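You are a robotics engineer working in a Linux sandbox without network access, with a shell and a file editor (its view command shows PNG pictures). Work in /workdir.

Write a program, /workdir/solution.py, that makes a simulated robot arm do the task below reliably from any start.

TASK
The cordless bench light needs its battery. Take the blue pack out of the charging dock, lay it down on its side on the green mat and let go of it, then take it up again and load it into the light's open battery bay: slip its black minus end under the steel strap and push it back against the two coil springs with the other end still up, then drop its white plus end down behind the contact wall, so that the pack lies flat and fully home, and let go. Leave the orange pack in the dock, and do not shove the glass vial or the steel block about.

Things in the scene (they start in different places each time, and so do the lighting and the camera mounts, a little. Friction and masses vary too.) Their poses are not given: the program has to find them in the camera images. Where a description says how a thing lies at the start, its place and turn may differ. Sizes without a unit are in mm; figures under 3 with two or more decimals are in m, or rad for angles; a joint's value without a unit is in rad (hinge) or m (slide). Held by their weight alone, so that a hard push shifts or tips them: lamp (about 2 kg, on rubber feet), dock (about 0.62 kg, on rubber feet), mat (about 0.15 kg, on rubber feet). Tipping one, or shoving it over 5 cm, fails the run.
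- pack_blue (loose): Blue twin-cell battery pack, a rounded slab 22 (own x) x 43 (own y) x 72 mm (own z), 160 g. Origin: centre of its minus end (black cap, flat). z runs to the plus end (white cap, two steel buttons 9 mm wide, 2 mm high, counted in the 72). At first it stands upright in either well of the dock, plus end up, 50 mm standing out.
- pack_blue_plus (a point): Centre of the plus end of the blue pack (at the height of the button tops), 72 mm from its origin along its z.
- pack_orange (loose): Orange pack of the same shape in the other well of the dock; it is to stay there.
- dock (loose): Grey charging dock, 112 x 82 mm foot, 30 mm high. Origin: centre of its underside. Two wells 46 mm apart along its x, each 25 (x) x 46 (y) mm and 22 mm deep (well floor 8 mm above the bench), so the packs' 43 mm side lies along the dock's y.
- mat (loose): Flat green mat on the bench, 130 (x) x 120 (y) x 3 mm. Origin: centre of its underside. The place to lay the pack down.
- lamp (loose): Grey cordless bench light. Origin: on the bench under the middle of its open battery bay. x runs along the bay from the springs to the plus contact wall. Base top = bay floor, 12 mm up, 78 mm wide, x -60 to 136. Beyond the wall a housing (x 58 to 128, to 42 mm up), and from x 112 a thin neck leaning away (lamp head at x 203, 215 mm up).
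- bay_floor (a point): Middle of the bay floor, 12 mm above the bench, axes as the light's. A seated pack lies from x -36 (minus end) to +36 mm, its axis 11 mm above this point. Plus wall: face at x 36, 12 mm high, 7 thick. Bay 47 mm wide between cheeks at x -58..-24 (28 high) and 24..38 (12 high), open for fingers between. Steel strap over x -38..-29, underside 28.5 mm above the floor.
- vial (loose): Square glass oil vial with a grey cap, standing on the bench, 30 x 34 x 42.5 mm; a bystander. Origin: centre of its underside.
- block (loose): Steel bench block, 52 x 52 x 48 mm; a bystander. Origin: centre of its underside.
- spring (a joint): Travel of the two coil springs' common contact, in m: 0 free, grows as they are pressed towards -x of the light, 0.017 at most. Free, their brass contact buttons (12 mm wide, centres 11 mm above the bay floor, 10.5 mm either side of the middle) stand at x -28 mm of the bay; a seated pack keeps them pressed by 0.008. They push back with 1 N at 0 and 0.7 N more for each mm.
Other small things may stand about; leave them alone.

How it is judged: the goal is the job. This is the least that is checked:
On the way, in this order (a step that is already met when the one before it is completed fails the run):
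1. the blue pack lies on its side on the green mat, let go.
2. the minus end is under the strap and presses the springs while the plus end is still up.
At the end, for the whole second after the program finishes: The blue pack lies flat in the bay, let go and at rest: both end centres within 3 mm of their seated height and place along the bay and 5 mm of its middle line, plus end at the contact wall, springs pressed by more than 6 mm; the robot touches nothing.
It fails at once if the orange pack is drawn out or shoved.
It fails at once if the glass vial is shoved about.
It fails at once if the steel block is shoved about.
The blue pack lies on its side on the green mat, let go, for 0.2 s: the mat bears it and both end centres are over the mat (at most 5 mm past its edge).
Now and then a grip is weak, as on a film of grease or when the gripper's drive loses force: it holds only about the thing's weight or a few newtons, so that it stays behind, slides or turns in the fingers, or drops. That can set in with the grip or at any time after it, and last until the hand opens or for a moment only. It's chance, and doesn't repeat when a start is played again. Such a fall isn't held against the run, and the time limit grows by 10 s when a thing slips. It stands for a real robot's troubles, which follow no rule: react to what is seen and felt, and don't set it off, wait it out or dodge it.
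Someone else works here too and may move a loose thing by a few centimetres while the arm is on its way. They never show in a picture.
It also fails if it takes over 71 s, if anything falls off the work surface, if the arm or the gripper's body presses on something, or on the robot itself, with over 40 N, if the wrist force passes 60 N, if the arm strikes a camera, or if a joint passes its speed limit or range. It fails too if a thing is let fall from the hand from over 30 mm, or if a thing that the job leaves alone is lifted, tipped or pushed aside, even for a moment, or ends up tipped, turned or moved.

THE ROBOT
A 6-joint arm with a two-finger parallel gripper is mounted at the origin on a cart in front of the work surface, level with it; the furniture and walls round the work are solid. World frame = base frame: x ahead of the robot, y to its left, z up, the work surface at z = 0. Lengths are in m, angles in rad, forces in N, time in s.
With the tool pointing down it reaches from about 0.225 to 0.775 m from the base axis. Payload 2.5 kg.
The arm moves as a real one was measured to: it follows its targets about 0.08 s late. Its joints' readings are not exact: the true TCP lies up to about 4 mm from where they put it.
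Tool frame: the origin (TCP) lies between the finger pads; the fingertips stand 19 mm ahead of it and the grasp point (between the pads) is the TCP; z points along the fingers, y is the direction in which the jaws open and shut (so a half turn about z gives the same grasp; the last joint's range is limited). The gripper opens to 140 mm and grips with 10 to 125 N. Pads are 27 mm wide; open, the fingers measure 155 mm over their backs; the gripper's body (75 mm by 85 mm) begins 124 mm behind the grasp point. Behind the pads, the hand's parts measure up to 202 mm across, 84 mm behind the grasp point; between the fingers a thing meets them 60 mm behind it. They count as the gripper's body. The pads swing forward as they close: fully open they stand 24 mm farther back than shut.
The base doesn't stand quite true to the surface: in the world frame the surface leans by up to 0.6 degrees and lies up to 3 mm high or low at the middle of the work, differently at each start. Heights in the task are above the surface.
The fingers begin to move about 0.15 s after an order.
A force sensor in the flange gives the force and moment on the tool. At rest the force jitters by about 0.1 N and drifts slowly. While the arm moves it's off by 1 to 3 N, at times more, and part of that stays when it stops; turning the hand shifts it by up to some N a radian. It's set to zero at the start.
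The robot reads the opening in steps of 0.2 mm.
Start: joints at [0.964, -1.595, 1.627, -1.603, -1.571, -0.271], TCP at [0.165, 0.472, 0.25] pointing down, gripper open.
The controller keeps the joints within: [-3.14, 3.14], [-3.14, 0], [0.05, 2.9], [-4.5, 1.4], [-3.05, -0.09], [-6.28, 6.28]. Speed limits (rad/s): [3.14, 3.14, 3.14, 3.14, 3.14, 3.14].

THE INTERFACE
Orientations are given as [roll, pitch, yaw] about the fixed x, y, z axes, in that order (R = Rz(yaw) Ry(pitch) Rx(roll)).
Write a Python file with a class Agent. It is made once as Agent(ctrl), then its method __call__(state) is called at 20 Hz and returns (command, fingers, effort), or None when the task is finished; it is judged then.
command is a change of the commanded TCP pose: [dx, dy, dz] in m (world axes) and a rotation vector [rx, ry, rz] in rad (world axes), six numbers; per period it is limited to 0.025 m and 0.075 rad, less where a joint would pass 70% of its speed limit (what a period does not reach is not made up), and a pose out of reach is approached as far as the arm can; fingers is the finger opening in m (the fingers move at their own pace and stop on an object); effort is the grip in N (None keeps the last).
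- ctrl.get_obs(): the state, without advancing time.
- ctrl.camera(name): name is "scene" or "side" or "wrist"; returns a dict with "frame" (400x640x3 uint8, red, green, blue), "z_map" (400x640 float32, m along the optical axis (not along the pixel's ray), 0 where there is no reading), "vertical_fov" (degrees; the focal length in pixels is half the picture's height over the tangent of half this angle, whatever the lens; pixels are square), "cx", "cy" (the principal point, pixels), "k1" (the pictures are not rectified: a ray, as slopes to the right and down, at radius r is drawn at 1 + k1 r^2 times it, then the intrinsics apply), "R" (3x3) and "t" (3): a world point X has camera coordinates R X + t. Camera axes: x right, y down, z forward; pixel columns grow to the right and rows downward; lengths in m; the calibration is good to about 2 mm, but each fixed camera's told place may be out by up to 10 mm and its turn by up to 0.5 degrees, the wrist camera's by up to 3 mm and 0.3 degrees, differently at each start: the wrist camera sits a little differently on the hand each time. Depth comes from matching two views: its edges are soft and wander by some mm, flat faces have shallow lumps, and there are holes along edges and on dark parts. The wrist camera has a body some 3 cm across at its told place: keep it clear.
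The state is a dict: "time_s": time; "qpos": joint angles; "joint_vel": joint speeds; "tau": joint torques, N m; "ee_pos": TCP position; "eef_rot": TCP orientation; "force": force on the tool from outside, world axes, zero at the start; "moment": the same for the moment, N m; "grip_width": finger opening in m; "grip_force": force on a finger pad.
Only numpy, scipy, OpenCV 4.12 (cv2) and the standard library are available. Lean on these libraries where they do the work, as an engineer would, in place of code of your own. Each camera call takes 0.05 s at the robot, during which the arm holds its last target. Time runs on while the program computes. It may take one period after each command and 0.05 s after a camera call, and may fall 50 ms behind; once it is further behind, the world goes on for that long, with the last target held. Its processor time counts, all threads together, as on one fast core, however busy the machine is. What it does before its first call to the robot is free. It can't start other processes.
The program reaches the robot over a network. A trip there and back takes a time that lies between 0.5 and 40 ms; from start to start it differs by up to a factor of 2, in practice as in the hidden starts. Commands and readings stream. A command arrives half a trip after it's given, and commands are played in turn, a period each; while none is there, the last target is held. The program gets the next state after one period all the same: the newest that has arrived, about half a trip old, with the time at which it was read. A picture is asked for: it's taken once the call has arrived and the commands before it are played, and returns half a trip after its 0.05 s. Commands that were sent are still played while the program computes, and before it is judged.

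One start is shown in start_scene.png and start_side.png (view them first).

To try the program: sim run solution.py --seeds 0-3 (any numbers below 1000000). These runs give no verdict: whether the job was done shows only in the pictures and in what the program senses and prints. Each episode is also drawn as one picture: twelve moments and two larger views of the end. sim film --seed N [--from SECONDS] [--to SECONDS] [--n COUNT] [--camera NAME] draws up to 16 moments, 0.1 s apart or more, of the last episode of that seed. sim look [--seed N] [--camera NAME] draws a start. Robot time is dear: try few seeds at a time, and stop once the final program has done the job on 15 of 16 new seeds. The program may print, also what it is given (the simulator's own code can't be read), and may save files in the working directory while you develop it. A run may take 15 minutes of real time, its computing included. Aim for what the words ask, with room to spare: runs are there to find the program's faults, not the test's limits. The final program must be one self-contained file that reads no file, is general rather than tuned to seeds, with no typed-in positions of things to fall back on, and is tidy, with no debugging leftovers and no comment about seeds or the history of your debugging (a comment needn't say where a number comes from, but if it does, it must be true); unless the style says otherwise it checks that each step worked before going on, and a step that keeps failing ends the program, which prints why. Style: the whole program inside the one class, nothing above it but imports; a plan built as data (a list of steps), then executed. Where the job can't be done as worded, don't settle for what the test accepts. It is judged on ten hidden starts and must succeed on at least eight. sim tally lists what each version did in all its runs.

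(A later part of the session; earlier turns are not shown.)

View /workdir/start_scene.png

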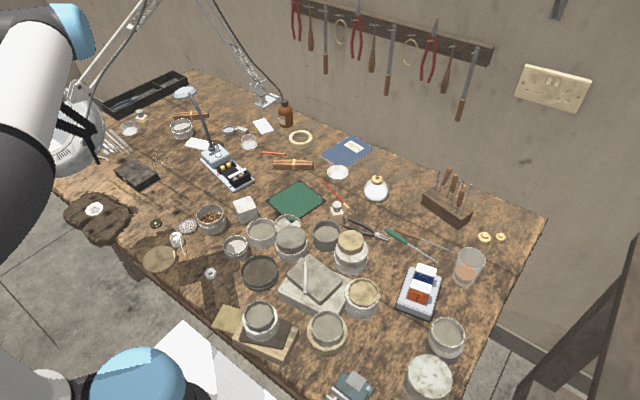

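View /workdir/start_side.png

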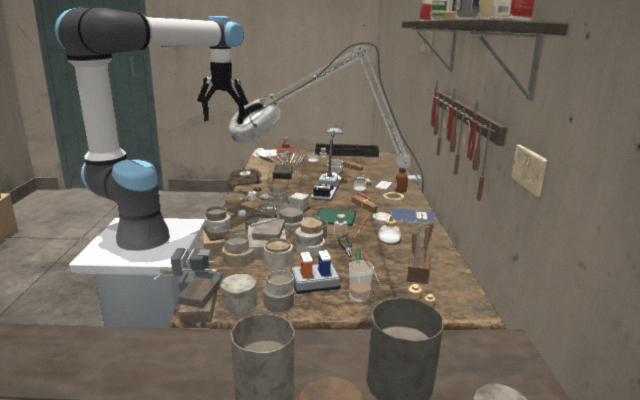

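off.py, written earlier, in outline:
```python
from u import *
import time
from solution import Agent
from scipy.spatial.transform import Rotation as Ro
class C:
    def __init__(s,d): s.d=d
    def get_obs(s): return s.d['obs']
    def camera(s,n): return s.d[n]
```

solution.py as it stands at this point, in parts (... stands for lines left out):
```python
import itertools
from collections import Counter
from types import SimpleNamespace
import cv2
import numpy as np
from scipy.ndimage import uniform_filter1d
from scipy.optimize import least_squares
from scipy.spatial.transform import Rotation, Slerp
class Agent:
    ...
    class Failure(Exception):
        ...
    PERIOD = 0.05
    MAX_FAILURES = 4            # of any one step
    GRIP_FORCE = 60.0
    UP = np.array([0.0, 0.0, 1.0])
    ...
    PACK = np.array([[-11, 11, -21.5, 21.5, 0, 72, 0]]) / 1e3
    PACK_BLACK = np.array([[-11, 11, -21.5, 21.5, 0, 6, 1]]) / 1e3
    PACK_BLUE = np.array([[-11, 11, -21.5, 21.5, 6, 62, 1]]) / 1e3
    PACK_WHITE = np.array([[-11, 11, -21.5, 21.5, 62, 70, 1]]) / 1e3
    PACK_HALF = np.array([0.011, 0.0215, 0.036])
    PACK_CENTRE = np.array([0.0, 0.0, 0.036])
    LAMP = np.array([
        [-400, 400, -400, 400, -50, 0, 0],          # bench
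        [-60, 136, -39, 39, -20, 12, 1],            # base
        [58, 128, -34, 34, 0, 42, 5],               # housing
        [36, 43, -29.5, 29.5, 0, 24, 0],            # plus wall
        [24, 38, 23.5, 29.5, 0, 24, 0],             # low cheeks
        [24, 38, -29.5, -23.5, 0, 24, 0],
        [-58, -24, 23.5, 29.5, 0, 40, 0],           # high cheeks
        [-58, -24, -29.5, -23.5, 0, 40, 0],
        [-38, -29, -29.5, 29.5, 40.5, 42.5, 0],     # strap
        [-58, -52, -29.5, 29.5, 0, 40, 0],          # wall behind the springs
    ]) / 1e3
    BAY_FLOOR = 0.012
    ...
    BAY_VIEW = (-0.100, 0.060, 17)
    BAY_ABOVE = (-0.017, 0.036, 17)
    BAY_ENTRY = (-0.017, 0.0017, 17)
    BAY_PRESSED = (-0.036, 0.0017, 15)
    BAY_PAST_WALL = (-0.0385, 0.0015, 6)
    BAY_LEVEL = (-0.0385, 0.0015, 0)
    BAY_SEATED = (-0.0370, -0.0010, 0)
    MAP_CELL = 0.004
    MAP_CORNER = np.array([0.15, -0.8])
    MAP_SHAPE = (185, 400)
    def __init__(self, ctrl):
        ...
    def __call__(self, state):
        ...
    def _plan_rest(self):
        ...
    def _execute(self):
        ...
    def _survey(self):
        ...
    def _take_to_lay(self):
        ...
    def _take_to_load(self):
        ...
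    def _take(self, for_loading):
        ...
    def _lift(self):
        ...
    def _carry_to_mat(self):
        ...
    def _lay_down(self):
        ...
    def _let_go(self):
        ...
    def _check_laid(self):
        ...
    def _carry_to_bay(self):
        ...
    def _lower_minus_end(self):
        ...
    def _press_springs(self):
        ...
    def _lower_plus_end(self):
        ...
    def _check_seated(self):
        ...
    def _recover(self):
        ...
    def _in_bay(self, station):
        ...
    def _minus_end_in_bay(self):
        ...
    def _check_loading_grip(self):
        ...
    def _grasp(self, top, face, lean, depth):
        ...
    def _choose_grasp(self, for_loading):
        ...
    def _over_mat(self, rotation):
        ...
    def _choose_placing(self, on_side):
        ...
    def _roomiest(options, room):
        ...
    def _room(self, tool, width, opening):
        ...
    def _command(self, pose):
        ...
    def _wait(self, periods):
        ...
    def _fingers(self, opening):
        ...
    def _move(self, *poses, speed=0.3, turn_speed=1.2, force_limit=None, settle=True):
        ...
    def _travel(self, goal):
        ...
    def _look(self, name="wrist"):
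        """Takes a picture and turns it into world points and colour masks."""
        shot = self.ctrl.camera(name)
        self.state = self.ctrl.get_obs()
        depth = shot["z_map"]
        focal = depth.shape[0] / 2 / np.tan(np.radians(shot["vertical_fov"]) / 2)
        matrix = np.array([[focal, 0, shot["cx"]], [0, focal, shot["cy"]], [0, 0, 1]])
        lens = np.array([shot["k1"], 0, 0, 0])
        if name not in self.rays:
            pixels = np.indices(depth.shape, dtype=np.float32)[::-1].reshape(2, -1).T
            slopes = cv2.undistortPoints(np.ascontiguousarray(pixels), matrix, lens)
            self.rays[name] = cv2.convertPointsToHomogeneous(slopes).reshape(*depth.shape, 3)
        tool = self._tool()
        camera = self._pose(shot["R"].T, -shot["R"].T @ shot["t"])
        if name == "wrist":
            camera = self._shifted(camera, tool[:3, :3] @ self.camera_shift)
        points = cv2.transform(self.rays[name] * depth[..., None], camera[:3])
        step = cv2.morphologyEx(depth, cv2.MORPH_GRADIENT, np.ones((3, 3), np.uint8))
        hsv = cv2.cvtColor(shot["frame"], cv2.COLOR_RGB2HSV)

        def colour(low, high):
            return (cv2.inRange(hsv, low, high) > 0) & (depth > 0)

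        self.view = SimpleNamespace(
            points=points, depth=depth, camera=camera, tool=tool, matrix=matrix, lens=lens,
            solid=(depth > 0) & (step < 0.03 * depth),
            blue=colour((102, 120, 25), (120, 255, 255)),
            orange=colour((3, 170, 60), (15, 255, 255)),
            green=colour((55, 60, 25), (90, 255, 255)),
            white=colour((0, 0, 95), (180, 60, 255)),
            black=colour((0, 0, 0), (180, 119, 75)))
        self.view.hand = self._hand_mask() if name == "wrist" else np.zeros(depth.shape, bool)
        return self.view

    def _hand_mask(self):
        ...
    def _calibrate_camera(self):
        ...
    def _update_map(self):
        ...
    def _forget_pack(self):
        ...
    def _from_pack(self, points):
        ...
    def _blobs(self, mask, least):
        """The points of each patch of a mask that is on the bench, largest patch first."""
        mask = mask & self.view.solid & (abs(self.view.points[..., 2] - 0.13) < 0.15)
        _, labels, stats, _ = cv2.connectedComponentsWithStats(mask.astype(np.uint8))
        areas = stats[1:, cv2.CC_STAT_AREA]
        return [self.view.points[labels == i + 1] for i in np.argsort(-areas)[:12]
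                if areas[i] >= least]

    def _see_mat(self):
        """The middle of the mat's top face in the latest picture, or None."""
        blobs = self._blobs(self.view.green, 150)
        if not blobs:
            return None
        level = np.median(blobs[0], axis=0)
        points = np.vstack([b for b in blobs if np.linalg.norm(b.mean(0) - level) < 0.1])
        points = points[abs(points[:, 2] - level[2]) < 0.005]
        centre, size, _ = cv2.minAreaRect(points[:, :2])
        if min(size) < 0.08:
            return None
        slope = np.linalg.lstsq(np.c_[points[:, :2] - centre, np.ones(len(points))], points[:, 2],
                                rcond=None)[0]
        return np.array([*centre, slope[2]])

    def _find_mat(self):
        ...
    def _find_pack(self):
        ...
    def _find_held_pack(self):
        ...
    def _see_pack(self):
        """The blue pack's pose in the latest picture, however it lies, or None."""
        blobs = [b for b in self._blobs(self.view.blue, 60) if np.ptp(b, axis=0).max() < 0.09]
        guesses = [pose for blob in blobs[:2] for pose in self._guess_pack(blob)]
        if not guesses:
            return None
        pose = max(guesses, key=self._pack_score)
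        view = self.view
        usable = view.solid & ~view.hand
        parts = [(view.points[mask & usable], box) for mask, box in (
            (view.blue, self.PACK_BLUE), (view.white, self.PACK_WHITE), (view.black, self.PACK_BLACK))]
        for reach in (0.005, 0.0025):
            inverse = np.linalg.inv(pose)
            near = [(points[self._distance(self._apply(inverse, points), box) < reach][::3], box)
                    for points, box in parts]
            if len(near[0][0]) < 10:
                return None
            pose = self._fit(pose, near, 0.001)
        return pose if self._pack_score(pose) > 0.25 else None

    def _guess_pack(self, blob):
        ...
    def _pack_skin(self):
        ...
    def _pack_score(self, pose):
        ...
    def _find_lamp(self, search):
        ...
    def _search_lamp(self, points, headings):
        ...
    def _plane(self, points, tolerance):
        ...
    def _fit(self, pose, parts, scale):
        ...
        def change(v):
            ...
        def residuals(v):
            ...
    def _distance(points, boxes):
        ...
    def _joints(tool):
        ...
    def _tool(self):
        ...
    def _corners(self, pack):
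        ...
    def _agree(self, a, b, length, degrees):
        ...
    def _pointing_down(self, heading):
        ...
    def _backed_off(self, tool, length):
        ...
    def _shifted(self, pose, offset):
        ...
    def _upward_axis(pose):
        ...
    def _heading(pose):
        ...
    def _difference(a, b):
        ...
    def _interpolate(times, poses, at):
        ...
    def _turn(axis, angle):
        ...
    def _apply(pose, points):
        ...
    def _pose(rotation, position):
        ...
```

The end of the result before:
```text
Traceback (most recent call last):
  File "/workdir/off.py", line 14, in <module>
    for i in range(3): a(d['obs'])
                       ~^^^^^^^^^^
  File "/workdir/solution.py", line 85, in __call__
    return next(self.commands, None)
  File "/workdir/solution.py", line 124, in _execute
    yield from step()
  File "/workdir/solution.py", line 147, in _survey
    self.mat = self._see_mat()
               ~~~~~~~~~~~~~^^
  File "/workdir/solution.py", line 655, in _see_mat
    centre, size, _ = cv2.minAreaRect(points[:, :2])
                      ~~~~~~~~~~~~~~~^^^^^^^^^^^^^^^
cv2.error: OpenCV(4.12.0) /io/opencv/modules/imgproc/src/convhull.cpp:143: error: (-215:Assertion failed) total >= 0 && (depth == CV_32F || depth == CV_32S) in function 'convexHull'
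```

```bash
cd /workdir; sed -i 's/cv2.minAreaRect(points\[:, :2\])/cv2.minAreaRect(points[:, :2].astype(np.float32))/' solution.py; OMP_NUM_THREADS=1 OPENBLAS_NUM_THREADS=1 python3 off.py
```

```text
(array([497.4, 420.6,   5. ]), array([ 0.,  0., 80.])) [0.5576 0.2023 0.0044] (array([ 536.2, -205.9,    8. ]), array([  0. ,   0. , -22.6])) [1.8001 0.6546 0.2221] 0.6000728839999999
(array([488. , 404. ,  -7.3]), array([ 0.,  0., 90.])) [ 0.5911  0.2079 -0.0026] (array([ 498.4, -171.8,    8. ]), array([  0. ,   0. , 168.2])) [-0.2986  0.9107  1.4773] 1.0769215669999999
0.2 s: 'survey the bench' failed: the mat and the two packs are not all in sight
0.2 s: 'survey the bench' failed: the mat and the two packs are not all in sight
Traceback (most recent call last):
  File "/workdir/off.py", line 15, in <module>
    print(show(a.lamp),a.mat,show(a.pack),a.camera_shift*1e3,time.process_time()-t)
                             ~~~~^^^^^^^^
  File "/workdir/off.py", line 10, in show
    def show(T): return (T[:3,3]*1e3).round(1), Ro.from_matrix(T[:3,:3]).as_euler('xyz',degrees=True).round(1)
                         ~^^^^^^
TypeError: 'NoneType' object is not subscriptable
```

```bash
cd /workdir; cat > o2.py <<'E'
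from off import *
ims=[]
for f in sorted(glob.glob('d/s*')):
    d=pickle.load(open(f,'rb')); a=Agent(C(d)); v=a._look('scene'); h=cv2.cvtColor(d['scene']['frame'],cv2.COLOR_RGB2HSV); P=v.points
    k=(abs(P[...,0]-.53)<.07)&(abs(P[...,1]+.19)<.06)&(P[...,2]>.035)&(v.depth>0)
    for lo,hi in((100,120),(2,16)):
        kk=k&(h[...,0]>=lo)&(h[...,0]<=hi)&(h[...,1]>70); print(kk.sum(),(kk&v.solid).sum(),np.percentile(h[kk],[10,50,90],axis=0).T.ravel())
    k=(abs(P[...,0]-.83)<.03)&(abs(P[...,1]-.2)<.03);print(' book',np.percentile(h[k],[10,50,90],axis=0).T.ravel())
    k=(abs(P[...,0]-.66)<.03)&(abs(P[...,1]-.28)<.03);print(' wood',np.percentile(h[k],[10,50,90],axis=0).T.ravel())
    k=(abs(P[...,0]-.57)<.03)&(abs(P[...,1]-.2)<.03);print(' mat',np.percentile(h[k],[10,50,90],axis=0).T.ravel())
    ims.append(cv2.resize(d['scene']['frame'][250:330,385:465],None,fx=3,fy=3))
save('a.png',np.hstack(ims))
E
python3 o2.py
```

View /workdir/a.png

```text
144 139 [109.  110.  112.  120.  146.5 166.   86.3  95.  126.4]
157 147 [  8.    9.   10.  120.6 172.  182.4 139.6 152.  161. ]
 book [ 22.2 110.  112.   31.   57.   67.8 141.  146.  218.6]
 wood [ 13.   15.   18.   66.   84.  106.   80.  118.  195.1]
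 mat [ 71.  73.  74.  66.  70.  75. 125. 128. 131.]
140 133 [108.  110.  111.  101.9 141.  158.1  82.   89.   96. ]
143 128 [  9.   10.   11.  101.  169.  183.  124.  139.  162.8]
 book [107.  109.  111.   41.8  60.   70.  137.  141.5 147. ]
 wood [ 13.  16.  20.  62.  79. 102.  94. 117. 186.]
 mat [ 73.  74.  76.  72.  77.  81. 118. 120. 124.]
108 93 [111.  112.  114.   83.7  96.  110.3  95.7 102.  110.3]
192 191 [  9.   10.   10.  116.1 148.  156.  145.  155.  164.9]
 book [107.  109.  112.   33.8  50.   59.  143.  147.  152. ]
 wood [ 13.   15.   18.   62.   77.   96.  106.  123.  186.5]
 mat [ 70.  71.  73.  58.  61.  65. 124. 127. 130.]
158 152 [107.  109.  111.  119.  143.  156.   83.   89.5  97. ]
177 138 [  9.   10.   11.4 105.6 176.  187.  144.  153.  174. ]
 book [106. 108. 112.  29.  46.  54. 130. 134. 138.]
 wood [ 13.   16.   17.   78.   91.  114.  101.  118.5 172.8]
 mat [ 67.  69.  71.  68.  73.  78. 113. 118. 121.]
164 153 [108.  110.  112.  105.  144.  165.   70.   82.   98.4]
175 149 [  8.    9.   11.  127.4 174.  186.  114.  130.  162. ]
 book [108.  109.  110.   59.9  76.5  85.1 154.  160.  165. ]
 wood [ 13.   15.   17.   79.   93.5 113.  109.  138.  220.3]
 mat [ 70.  71.  72.  72.  75.  78. 140. 143. 146.]
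183 178 [110.  112.  115.   78.   92.  107.8  85.   91.  102.6]
207 180 [  8.    9.   10.   94.4 151.  162.  133.  142.  154. ]
 book [ 23.7 110.  112.   18.   65.   75.  143.  148.  230. ]
 wood [ 13.  15.  17.  74.  88. 109. 106. 131. 211.]
 mat [ 68.  70.  71.  62.  67.  70. 129. 133. 136.]
```

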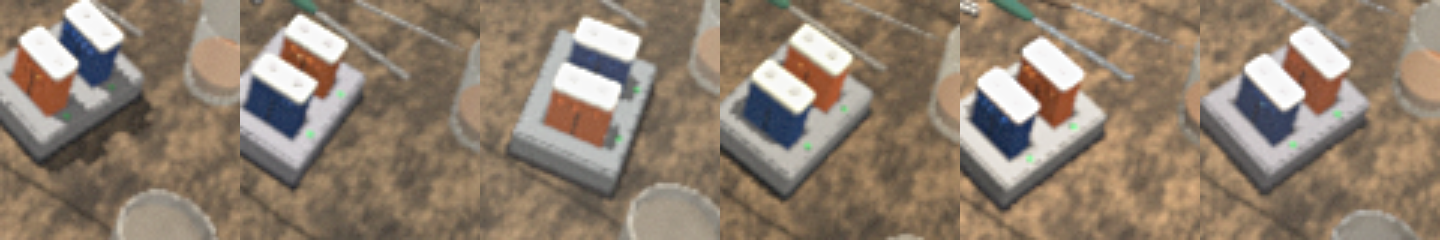

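```bash
cd /workdir; python3 - <<'E'
s=open('solution.py').read()
a=s.index("            blue=colour("); b=s.index("        self.view.hand =")
s=s[:a]+'''            blue=colour((102, 62, 45), (120, 255, 255)),
            orange=colour((3, 105, 60), (12, 255, 255)),
            green=colour((55, 38, 25), (90, 255, 255)),
            white=colour((0, 0, 105), (180, 60, 255)),
            black=colour((0, 0, 0), (180, 255, 90)))
        self.view.black &= ~self.view.blue
'''+s[b:]
s=s.replace("mask = mask & self.view.solid & (abs","mask = mask & self.view.solid & ~self.view.hand & (abs").replace("blobs[:2] for","blobs[:3] for")
open('solution.py','w').write(s)
E
OMP_NUM_THREADS=1 OPENBLAS_NUM_THREADS=1 python3 off.py
```

```text
(array([497.4, 420.6,   5. ]), array([ 0.,  0., 80.])) [0.5572 0.2022 0.0044] (array([ 536.4, -206.3,    8. ]), array([  0. ,   0. , -22.7])) [1.8001 0.6546 0.2221] 0.5962961499999999
(array([488. , 404. ,  -7.3]), array([ 0.,  0., 90.])) [ 0.5912  0.2079 -0.0026] (array([ 498.5, -171.5,    8. ]), array([  0. ,   0. , 178.3])) [-0.2986  0.9107  1.4773] 0.8876620220000002
(array([527. , 386.3,  11.6]), array([ 0.,  0., 70.])) [0.5696 0.1876 0.0116] (array([ 524.1, -230.5,    8. ]), array([0. , 0. , 6.5])) [1.3421 0.3042 1.6973] 0.863405346
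(array([537. , 398.3,  -0.1]), array([  0.,   0., 110.])) [0.6019 0.1912 0.0021] (array([ 505.5, -188.4,    8. ]), array([  0. ,   0. , 167.2])) [0.9133 3.0368 0.785 ] 0.820272595
(array([477.4, 408.6,   0.7]), array([ 0.,  0., 80.])) [0.5848 0.1964 0.0026] (array([ 494.1, -175.6,    8. ]), array([  0. ,   0. , 160.1])) [-2.1399  0.2552 -0.8039] 0.9481160609999999
(array([541.4, 364.6,   5.5]), array([ 0.,  0., 80.])) [0.5782 0.171  0.0093] (array([ 490.6, -210.1,    8. ]), array([  0.,   0., 160.])) [-0.6721  1.0818 -2.0241] 0.914568235
(array([527. , 386.3,  11.6]), array([ 0.,  0., 70.]))
   q err [ 0.0013  0.0006 -0.0013  0.0007 -0.      0.0013]
1 (array([528.5, 385.4,   3.8]), array([ 0.1,  0.4, 73.2])) brass 37.69410988285751 0.4463289886155579 0.031404019000000005 0.12331216499999975
   q err [ 0.0011  0.0004 -0.0013  0.0009  0.      0.0011]
2 (array([528.9, 385.3,   5. ]), array([ 0. ,  0.4, 73.3])) brass 38.91315974665717 0.2534482758618877 0.007897231000000282 0.13537168199999972
   q err [ 0.0011  0.0003 -0.0013  0.001  -0.      0.0011]
3 (array([529.2, 385.5,   5.1]), array([-0.1,  0.4, 73.3])) brass 39.073996760842064 0.39467338491973747 0.007680576999999467 0.14203785000000035
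   q err [ 0.0012  0.0004 -0.0013  0.0009  0.      0.0012]
4 [0.5688 0.1848 0.0069]
   q err [ 0.0012  0.0003 -0.0013  0.001   0.      0.0012]
5 [0.569  0.1854 0.007 ]
   q err [ 0.0013  0.0005 -0.0013  0.0008  0.      0.0013]
6 False 0.004496379000000772
   q err [ 0.0013  0.0005 -0.0013  0.0008  0.      0.0013]
7 False 0.0029640249999998147
   q err [ 0.0013  0.0004 -0.0013  0.0009 -0.      0.0013]
8 ((array([ 533.7, -221.7,    9.6]), array([ 0. , -0.6,  9. ])), np.float64(0.6962527681804463)) 0.03317302199999972
   q err [ 0.0031  0.0015 -0.002  -0.0019 -0.0012  0.0037]
9 ((array([ 534. , -223.4,    6.1]), array([  -0.8,    0. , -170.8])), np.float64(0.664946236155355)) 0.0526998600000006
   q err [ 0.0013  0.0005 -0.0013  0.0008 -0.      0.0013]
10 ((array([ 536.1, -226.3,    9.7]), array([0.3, 0.2, 7.8])), np.float64(0.4781491170722812)) 0.045125457000000146
   q err [ 0.0013  0.0005 -0.0013  0.0008  0.      6.2845]
11 False 0.05078721799999997
   q err [ 0.0008  0.0002 -0.0005  0.0005  0.0005  6.2838]
12 ((array([ 538. , -225.3,   11. ]), array([-0.4,  0.1,  9.7])), np.float64(0.450930287538881)) 0.04169283299999993
(array([537. , 398.3,  -0.1]), array([  0.,   0., 110.]))
1 (array([531.4, 394. ,  -2. ]), array([  0.6,   0.5, 105.3])) brass 37.8797886843898 0.12276755282872114 0.030607335000000013 0.11868227099999995
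2 (array([531.7, 393.5,  -0.6]), array([  0.6,   0.6, 105.7])) brass 39.413137893593806 -1.9072204125951755 0.0074775479999997785 0.16059277099999925
3 (array([532.9, 394.7,  -0.4]), array([  0.6,   0.5, 106. ])) brass 38.99134487350188 -0.49241011984039085 0.008797288999998543 0.17698282400000132
4 [0.5927 0.1846 0.002 ]
5 [0.593  0.1851 0.0022]
6 False 0.0021777449999991205
7 ((array([ 504.9, -184.2,    8.1]), array([ -1.2,   0.2, -10.6])), np.float64(0.4426351570693466)) 0.036486276999999845
8 ((array([ 504.9, -182.7,    8.4]), array([-1. ,  0.9, -9.8])), np.float64(0.4489442363371138)) 0.039055939000000706
9 ((array([ 506.2, -181.1,    5. ]), array([  0.1,  -1.1, 171.4])), np.float64(0.4686124328901449)) 0.04651011999999888
10 False 0.0017494619999993688
11 False 0.002128184000000033
12 ((array([ 508.6, -193.5,    9.7]), array([-0.3,  0.3, -8.8])), np.float64(0.5566585196875509)) 0.033006063000000196
```

```bash
cd /workdir; cat > dbg_tail.py <<'E'

import os, pickle
Base=Agent
def _s(T): return "%s %s"%((T[:3,3]*1e3).round(1),Rotation.from_matrix(T[:3,:3]).as_euler('xyz',degrees=True).round(1))
class _C:
    def __init__(s,c,a): s.c=c; s.a=a
    def get_obs(s): return s.c.get_obs()
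    def camera(s,n):
        d=s.c.camera(n); s.a.pics.append((n,s.a.cur,d,s.c.get_obs())); return d
class Agent(Base):
    def __init__(s,c):
        s.pics=[];s.log=[];s.cur='';s.lines=[];s.tag=os.getpid()
        super().__init__(_C(c,s)); s.n=None; print('tag',s.tag)
    def P(s,*a): s.lines.append('%.2f '%s.state['time_s']+' '.join(str(x) for x in a))
    def _execute(s):
        g=super()._execute()
        for c in g: yield c
    def __call__(s,st):
        try: r=super().__call__(st)
        except Exception:
            s.dump(); raise
        s.log.append((s.cur,st,s.target.copy()))
        if r is None or (st['time_s']>69 and len(s.log)%20==0): s.dump()
        return r
    def dump(s):
        open('/workdir/d/r%d.txt'%s.tag,'w').write('\n'.join(s.lines)+'\n')
        pickle.dump((s.pics,s.log,s.camera_shift),open('/workdir/d/r%d.pkl'%s.tag,'wb'))
    def _see_pack(s):
        p=super()._see_pack(); s.P('   pic',len(s.pics)-1,'pack',p is not None and _s(p)+' sc %.2f'%s._pack_score(p)); return p
    def _find_held_pack(s):
        super()._find_held_pack(); s.P('      held',_s(np.linalg.inv(s.held)),'w %.1f gf %.1f'%(s.state['grip_width']*1e3,s.state['grip_force']))
    def _find_lamp(s,search):
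        super()._find_lamp(search); s.P('   lamp',_s(s.lamp),'pack in lamp',_s(np.linalg.inv(s.lamp)@s.pack@np.array([[0,0,1,0],[0,-1,0,0],[1,0,0,0],[0,0,0,1]])))
    def _see_mat(s):
        m=super()._see_mat(); s.P('   mat',m); return m
    def _room(s,*a):
        r=super()._room(*a); s.P('      room %.2f'%r,_s(a[0])); return r
    def _move(s,*p,**k):
        f=s.state['force']; r=yield from super()._move(*p,**k)
        if k.get('force_limit'): s.P('   guarded',k,r,'dF',(s.state['force']-f).round(1),'left',((p[-1]-s._tool())[:3,3]*1e3).round(1))
        return r
def _wrap(n):
    f=getattr(Base,n)
    def g(s):
        s.cur=n; s.P(n); yield from f(s)
    setattr(Agent,n,g)
for n in '_survey _take_to_lay _take_to_load _lift _carry_to_mat _lay_down _let_go _check_laid _carry_to_bay _lower_minus_end _press_springs _lower_plus_end _check_seated _recover'.split(): _wrap(n)
E
cat > go.sh <<'E'
cat solution.py dbg_tail.py > dbg.py; sim run dbg.py --seeds $1
E
sh go.sh 0-1; tail -n 200 d/r*.txt
```

```text
seed 0: ran (33.27 s, 1.21 s of it while the program computed)
  peaks (forces smoothed over 0.04 s; joint_speed as a share of its limit): {'wrist_N': 7.71, 'joint_speed': 0.53}
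  printed:
    tag 1261
    9.0 s: 'lift the pack' failed: the pack slipped in the fingers
    23.2 s: 'check it lies on the mat' failed: the pack is not lying on its broad side
    23.9 s: 'take the pack' failed: there is no room for the hand round the pack
    25.5 s: 'take the pack' failed: there is no room for the hand round the pack
    29.0 s: 'take the pack' failed: the pack is not where it was seen
    31.9 s: 'take the pack' failed: there is no room for the hand round the pack
    Giving up: 'take the pack' failed 4 times.
seed 1: ran (7.4 s, 1.66 s of it while the program computed)
  peaks (forces smoothed over 0.04 s; joint_speed as a share of its limit): {'wrist_N': 1.56, 'joint_speed': 0.36}
  printed:
    tag 1260
    4.4 s: 'survey the bench' failed: the pack is not in sight
    4.6 s: 'survey the bench' failed: the fingers are not where the wrist camera should see them
    4.8 s: 'survey the bench' failed: the mat and the two packs are not all in sight
    5.5 s: 'survey the bench' failed: the mat and the two packs are not all in sight
    Giving up: 'survey the bench' failed 4 times.
seed 0 drawn, picture: /workdir/pics/film_10_0.png
seed 1 drawn, picture: /workdir/pics/film_10_1.png
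2 run
==> d/r1260.txt <==
0.00 _survey
0.28    mat [0.60295814 0.19240737 0.00203846]
4.43    pic 2 pack False
4.43 _survey
4.58 _survey
4.81    mat [0.60235465 0.19151455 0.00211165]
4.81 _survey
5.52    mat [0.60258859 0.19211981 0.00155982]

==> d/r1261.txt <==
0.00 _survey
0.24    mat [0.56995547 0.18875843 0.01229074]
4.76    pic 2 pack [ 535.7 -228.2   10.1] [0.8 0.2 8.3] sc 0.78
4.76 _take_to_lay
4.76       room 1.09 [ 551.7 -226.6   63.1] [ 178.9  -42.1 -171. ]
5.59    pic 3 pack [ 535.7 -225.4   10.3] [-0.2  0.   9.2] sc 0.67
5.59       room 1.08 [ 551.4 -222.7   63.3] [-179.8  -42.  -171. ]
6.79    guarded {'speed': 0.06, 'force_limit': 8} True dF [-0.7  1.4 -1. ] left [ 0. -0. -0.]
6.88    pic 4 pack [ 535.8 -224.7   10.1] [-0.4 -0.2  9. ] sc 0.67
7.41    pic 5 pack [ 536.  -227.8   10.1] [ 0.1 -0.4  9. ] sc 0.69
7.41       held [16.4  2.5 53.5] [180.  -42.4 180. ] w 40.0 gf 59.3
7.41 _lift
8.01    guarded {'speed': 0.06, 'force_limit': 15} True dF [-0.8 -0.3 -6.4] left [-0.  -0.   0.1]
8.09    pic 6 pack [ 535.4 -224.    23.6] [-0.4 -0.4  8.9] sc 0.82
8.09       held [16.4 -1.6 53.5] [180.  -42.4 180. ] w 40.0 gf 59.1
8.99    guarded {'speed': 0.03, 'force_limit': 4} False dF [-0.2  0.3  3.4] left [ 0.  -0.1 -0.5]
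8.99 _recover
10.54    guarded {'speed': 0.12, 'force_limit': 20} True dF [ 0.2  0.6 -0.2] left [-0.  0.  0.]
10.97    pic 7 pack [ 536.3 -226.5   10.6] [-0.3  0.1  8.9] sc 0.77
10.97 _take_to_lay
10.97       room 1.08 [ 552.  -223.7   63.5] [-179.5  -42.1 -171.4]
11.45    pic 8 pack [ 536.  -225.9   10.4] [-0.4  0.2  9.3] sc 0.75
11.45       room 1.09 [ 551.8 -222.9   63.3] [-179.5  -42.2 -171. ]
12.70    guarded {'speed': 0.06, 'force_limit': 8} True dF [ 1.   0.4 -0.4] left [ 0.  0. -0.]
12.78    pic 9 pack [ 536.4 -227.6   10.2] [ 0.1 -0.2  8.7] sc 0.61
13.32    pic 10 pack [ 535.6 -224.4   10.1] [-0.8 -0.3  9.5] sc 0.74
13.32       held [16.5 -1.8 53.5] [180.  -42.5 180. ] w 40.0 gf 59.2
13.32 _lift
13.87    guarded {'speed': 0.06, 'force_limit': 15} True dF [-1.1 -0.6 -6.5] left [-0.1 -0.   0.1]
13.95    pic 11 pack [ 535.4 -223.9   23.6] [-0.5 -0.2  9. ] sc 0.77
13.95       held [16.5 -2.  53.5] [180.  -42.4 180. ] w 40.0 gf 59.1
14.55 _carry_to_mat
14.55       room 0.91 [574.  205.9  39.8] [180.   47.6  70. ]
14.55       room 0.69 [567.9 206.3  39.8] [180.   47.6  90. ]
14.55       room 2.79 [579.7 203.5  39.8] [180.   47.6  50. ]
17.93    pic 12 pack [546.4 161.7  52.7] [137.8 -89.8  91.8] sc 0.74
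17.93       held [16.8 -1.7 53.3] [180.  -42.5 180. ] w 40.0 gf 59.2
17.93    mat [0.5707019  0.18805909 0.00776043]
17.93 _lay_down
18.94    guarded {'speed': 0.05, 'force_limit': 5} True dF [ 0.4 -1.1 -0.2] left [ 0.  -0.   0.2]
19.84    guarded {'speed': 0.006, 'force_limit': 2.5} False dF [0.  1.1 1.7] left [ 0.  -0.1 -2.5]
19.84 _let_go
20.99 _check_laid
23.23    pic 13 pack [544.9 162.2   6. ] [ 90.3  -0.3 140.7] sc 1.00
23.23    mat [0.56940156 0.18686771 0.00563905]
23.23 _recover
23.86    pic 14 pack [544.6 162.3   6. ] [ 90.1  -0.6 140.5] sc 0.98
23.86 _take_to_lay
23.86       room -2.83 [555.4 200.2  17.5] [179.8 -41.4 -39.4]
23.86       room -3.00 [555.7 199.9  17.5] [179.8 -36.4 -39.4]
23.86       room -2.63 [555.2 200.3  17.5] [179.8 -46.4 -39.4]
23.86       room -3.09 [556.2 199.5  17.5] [179.8 -31.4 -39.4]
23.86       room -2.81 [579.9 180.   17.2] [-179.8  -42.6  140.4]
23.86       room -2.86 [579.6 180.2  17.2] [-179.8  -37.6  140.4]
23.86       room -2.66 [580.1 179.8  17.2] [-179.8  -47.6  140.3]
23.86       room -2.80 [579.1 180.6  17.2] [-179.8  -32.6  140.4]
23.86       room -2.26 [555.4 200.2  17.5] [179.8 -41.4 -39.4]
23.86       room -2.26 [555.7 199.9  17.5] [179.8 -36.4 -39.4]
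23.86       room -2.26 [555.2 200.3  17.5] [179.8 -46.4 -39.4]
23.86       room -2.26 [556.2 199.5  17.5] [179.8 -31.4 -39.4]
23.86       room -2.20 [579.9 180.   17.2] [-179.8  -42.6  140.4]
23.86       room -2.20 [579.6 180.2  17.2] [-179.8  -37.6  140.4]
23.86       room -2.20 [580.1 179.8  17.2] [-179.8  -47.6  140.3]
23.86       room -2.20 [579.1 180.6  17.2] [-179.8  -32.6  140.4]
23.86 _recover
24.98    pic 15 pack [542.7 163.8  16.4] [-150.2  -89.7   20. ] sc 0.84
24.98 _take_to_lay
24.98       room 1.43 [568.6 194.3  27.9] [-179.8    0.3   49.8]
25.52    pic 16 pack [545.5 162.1   6. ] [ 90.2   0.2 141.3] sc 1.00
25.52       room -2.80 [580.3 180.3  17.4] [-179.8  -41.8  141.2]
25.52       room -2.80 [580.  180.6  17.4] [-179.8  -36.8  141.2]
25.52       room -2.90 [580.6 180.1  17.4] [-179.8  -46.8  141.1]
25.52       room -2.80 [579.5 180.9  17.4] [-179.8  -31.8  141.2]
25.52       room -2.75 [555.6 200.1  17.3] [179.8 -42.2 -38.6]
25.52       room -2.90 [555.9 199.8  17.3] [179.8 -37.2 -38.6]
25.52       room -2.66 [555.3 200.3  17.3] [179.8 -47.2 -38.5]
25.52       room -2.83 [556.4 199.5  17.3] [179.8 -32.2 -38.6]
25.52       room -2.31 [580.3 180.3  17.4] [-179.8  -41.8  141.2]
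25.52       room -2.36 [580.  180.6  17.4] [-179.8  -36.8  141.2]
25.52       room -2.31 [580.6 180.1  17.4] [-179.8  -46.8  141.1]
25.52       room -2.36 [579.5 180.9  17.4] [-179.8  -31.8  141.2]
25.52       room -2.36 [555.6 200.1  17.3] [179.8 -42.2 -38.6]
25.52       room -2.36 [555.9 199.8  17.3] [179.8 -37.2 -38.6]
25.52       room -2.36 [555.3 200.3  17.3] [179.8 -47.2 -38.5]
25.52       room -2.36 [556.4 199.5  17.3] [179.8 -32.2 -38.6]
25.52 _recover
26.42    pic 17 pack [543.3 163.6  16.5] [164.8 -89.7  65.5] sc 0.86
26.42 _take_to_lay
26.42       room 1.38 [568.8 194.5  28. ] [179.9   0.3  50.3]
26.91    pic 18 pack [543.1 163.6  16.6] [-176.3  -89.6   46.5] sc 0.87
26.91       room 1.34 [568.8 194.4  28. ] [-180.     0.4   50.2]
28.16    guarded {'speed': 0.06, 'force_limit': 8} True dF [-0.4  0.3  0.2] left [0.1 0.  0.1]
28.23    pic 19 pack [546.7 161.1  16.5] [-124.   -89.5   -5.4] sc 0.87
28.98 _recover
30.38    guarded {'speed': 0.12, 'force_limit': 20} True dF [ 0.4  0.7 -0.3] left [-0.1 -0.  -0.1]
30.82    pic 20 pack [541.8 164.5  16.5] [164.5 -89.7  63.9] sc 0.81
30.82 _take_to_lay
30.82       room 1.37 [568.4 194.5  28. ] [179.9   0.3  48.4]
31.85    pic 21 pack [544.9 162.1   6.1] [9.030e+01 1.000e-01 1.403e+02] sc 0.94
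31.85       room -2.77 [580.2 179.7  17.5] [-179.6  -41.9  140.1]
31.85       room -2.82 [579.8 180.   17.5] [-179.7  -36.9  140.1]
31.85       room -2.84 [580.4 179.6  17.5] [-179.6  -46.9  140.1]
31.85       room -2.84 [579.3 180.4  17.5] [-179.7  -31.9  140.2]
31.85       room -3.01 [555.7 200.   17.4] [179.6 -42.1 -39.4]
31.85       room -3.09 [556.  199.7  17.4] [179.7 -37.1 -39.4]
31.85       room -2.83 [555.5 200.2  17.4] [179.6 -47.1 -39.4]
31.85       room -3.09 [556.5 199.3  17.4] [179.7 -32.1 -39.5]
31.85       room -2.25 [580.2 179.7  17.5] [-179.6  -41.9  140.1]
31.85       room -2.25 [579.8 180.   17.5] [-179.7  -36.9  140.1]
31.85       room -2.25 [580.4 179.6  17.5] [-179.6  -46.9  140.1]
31.85       room -2.25 [579.3 180.4  17.5] [-179.7  -31.9  140.2]
31.85       room -2.50 [555.7 200.   17.4] [179.6 -42.1 -39.4]
31.85       room -2.50 [556.  199.7  17.4] [179.7 -37.1 -39.4]
31.85       room -2.50 [555.5 200.2  17.4] [179.6 -47.1 -39.4]
31.85       room -2.50 [556.5 199.3  17.4] [179.7 -32.1 -39.5]
```

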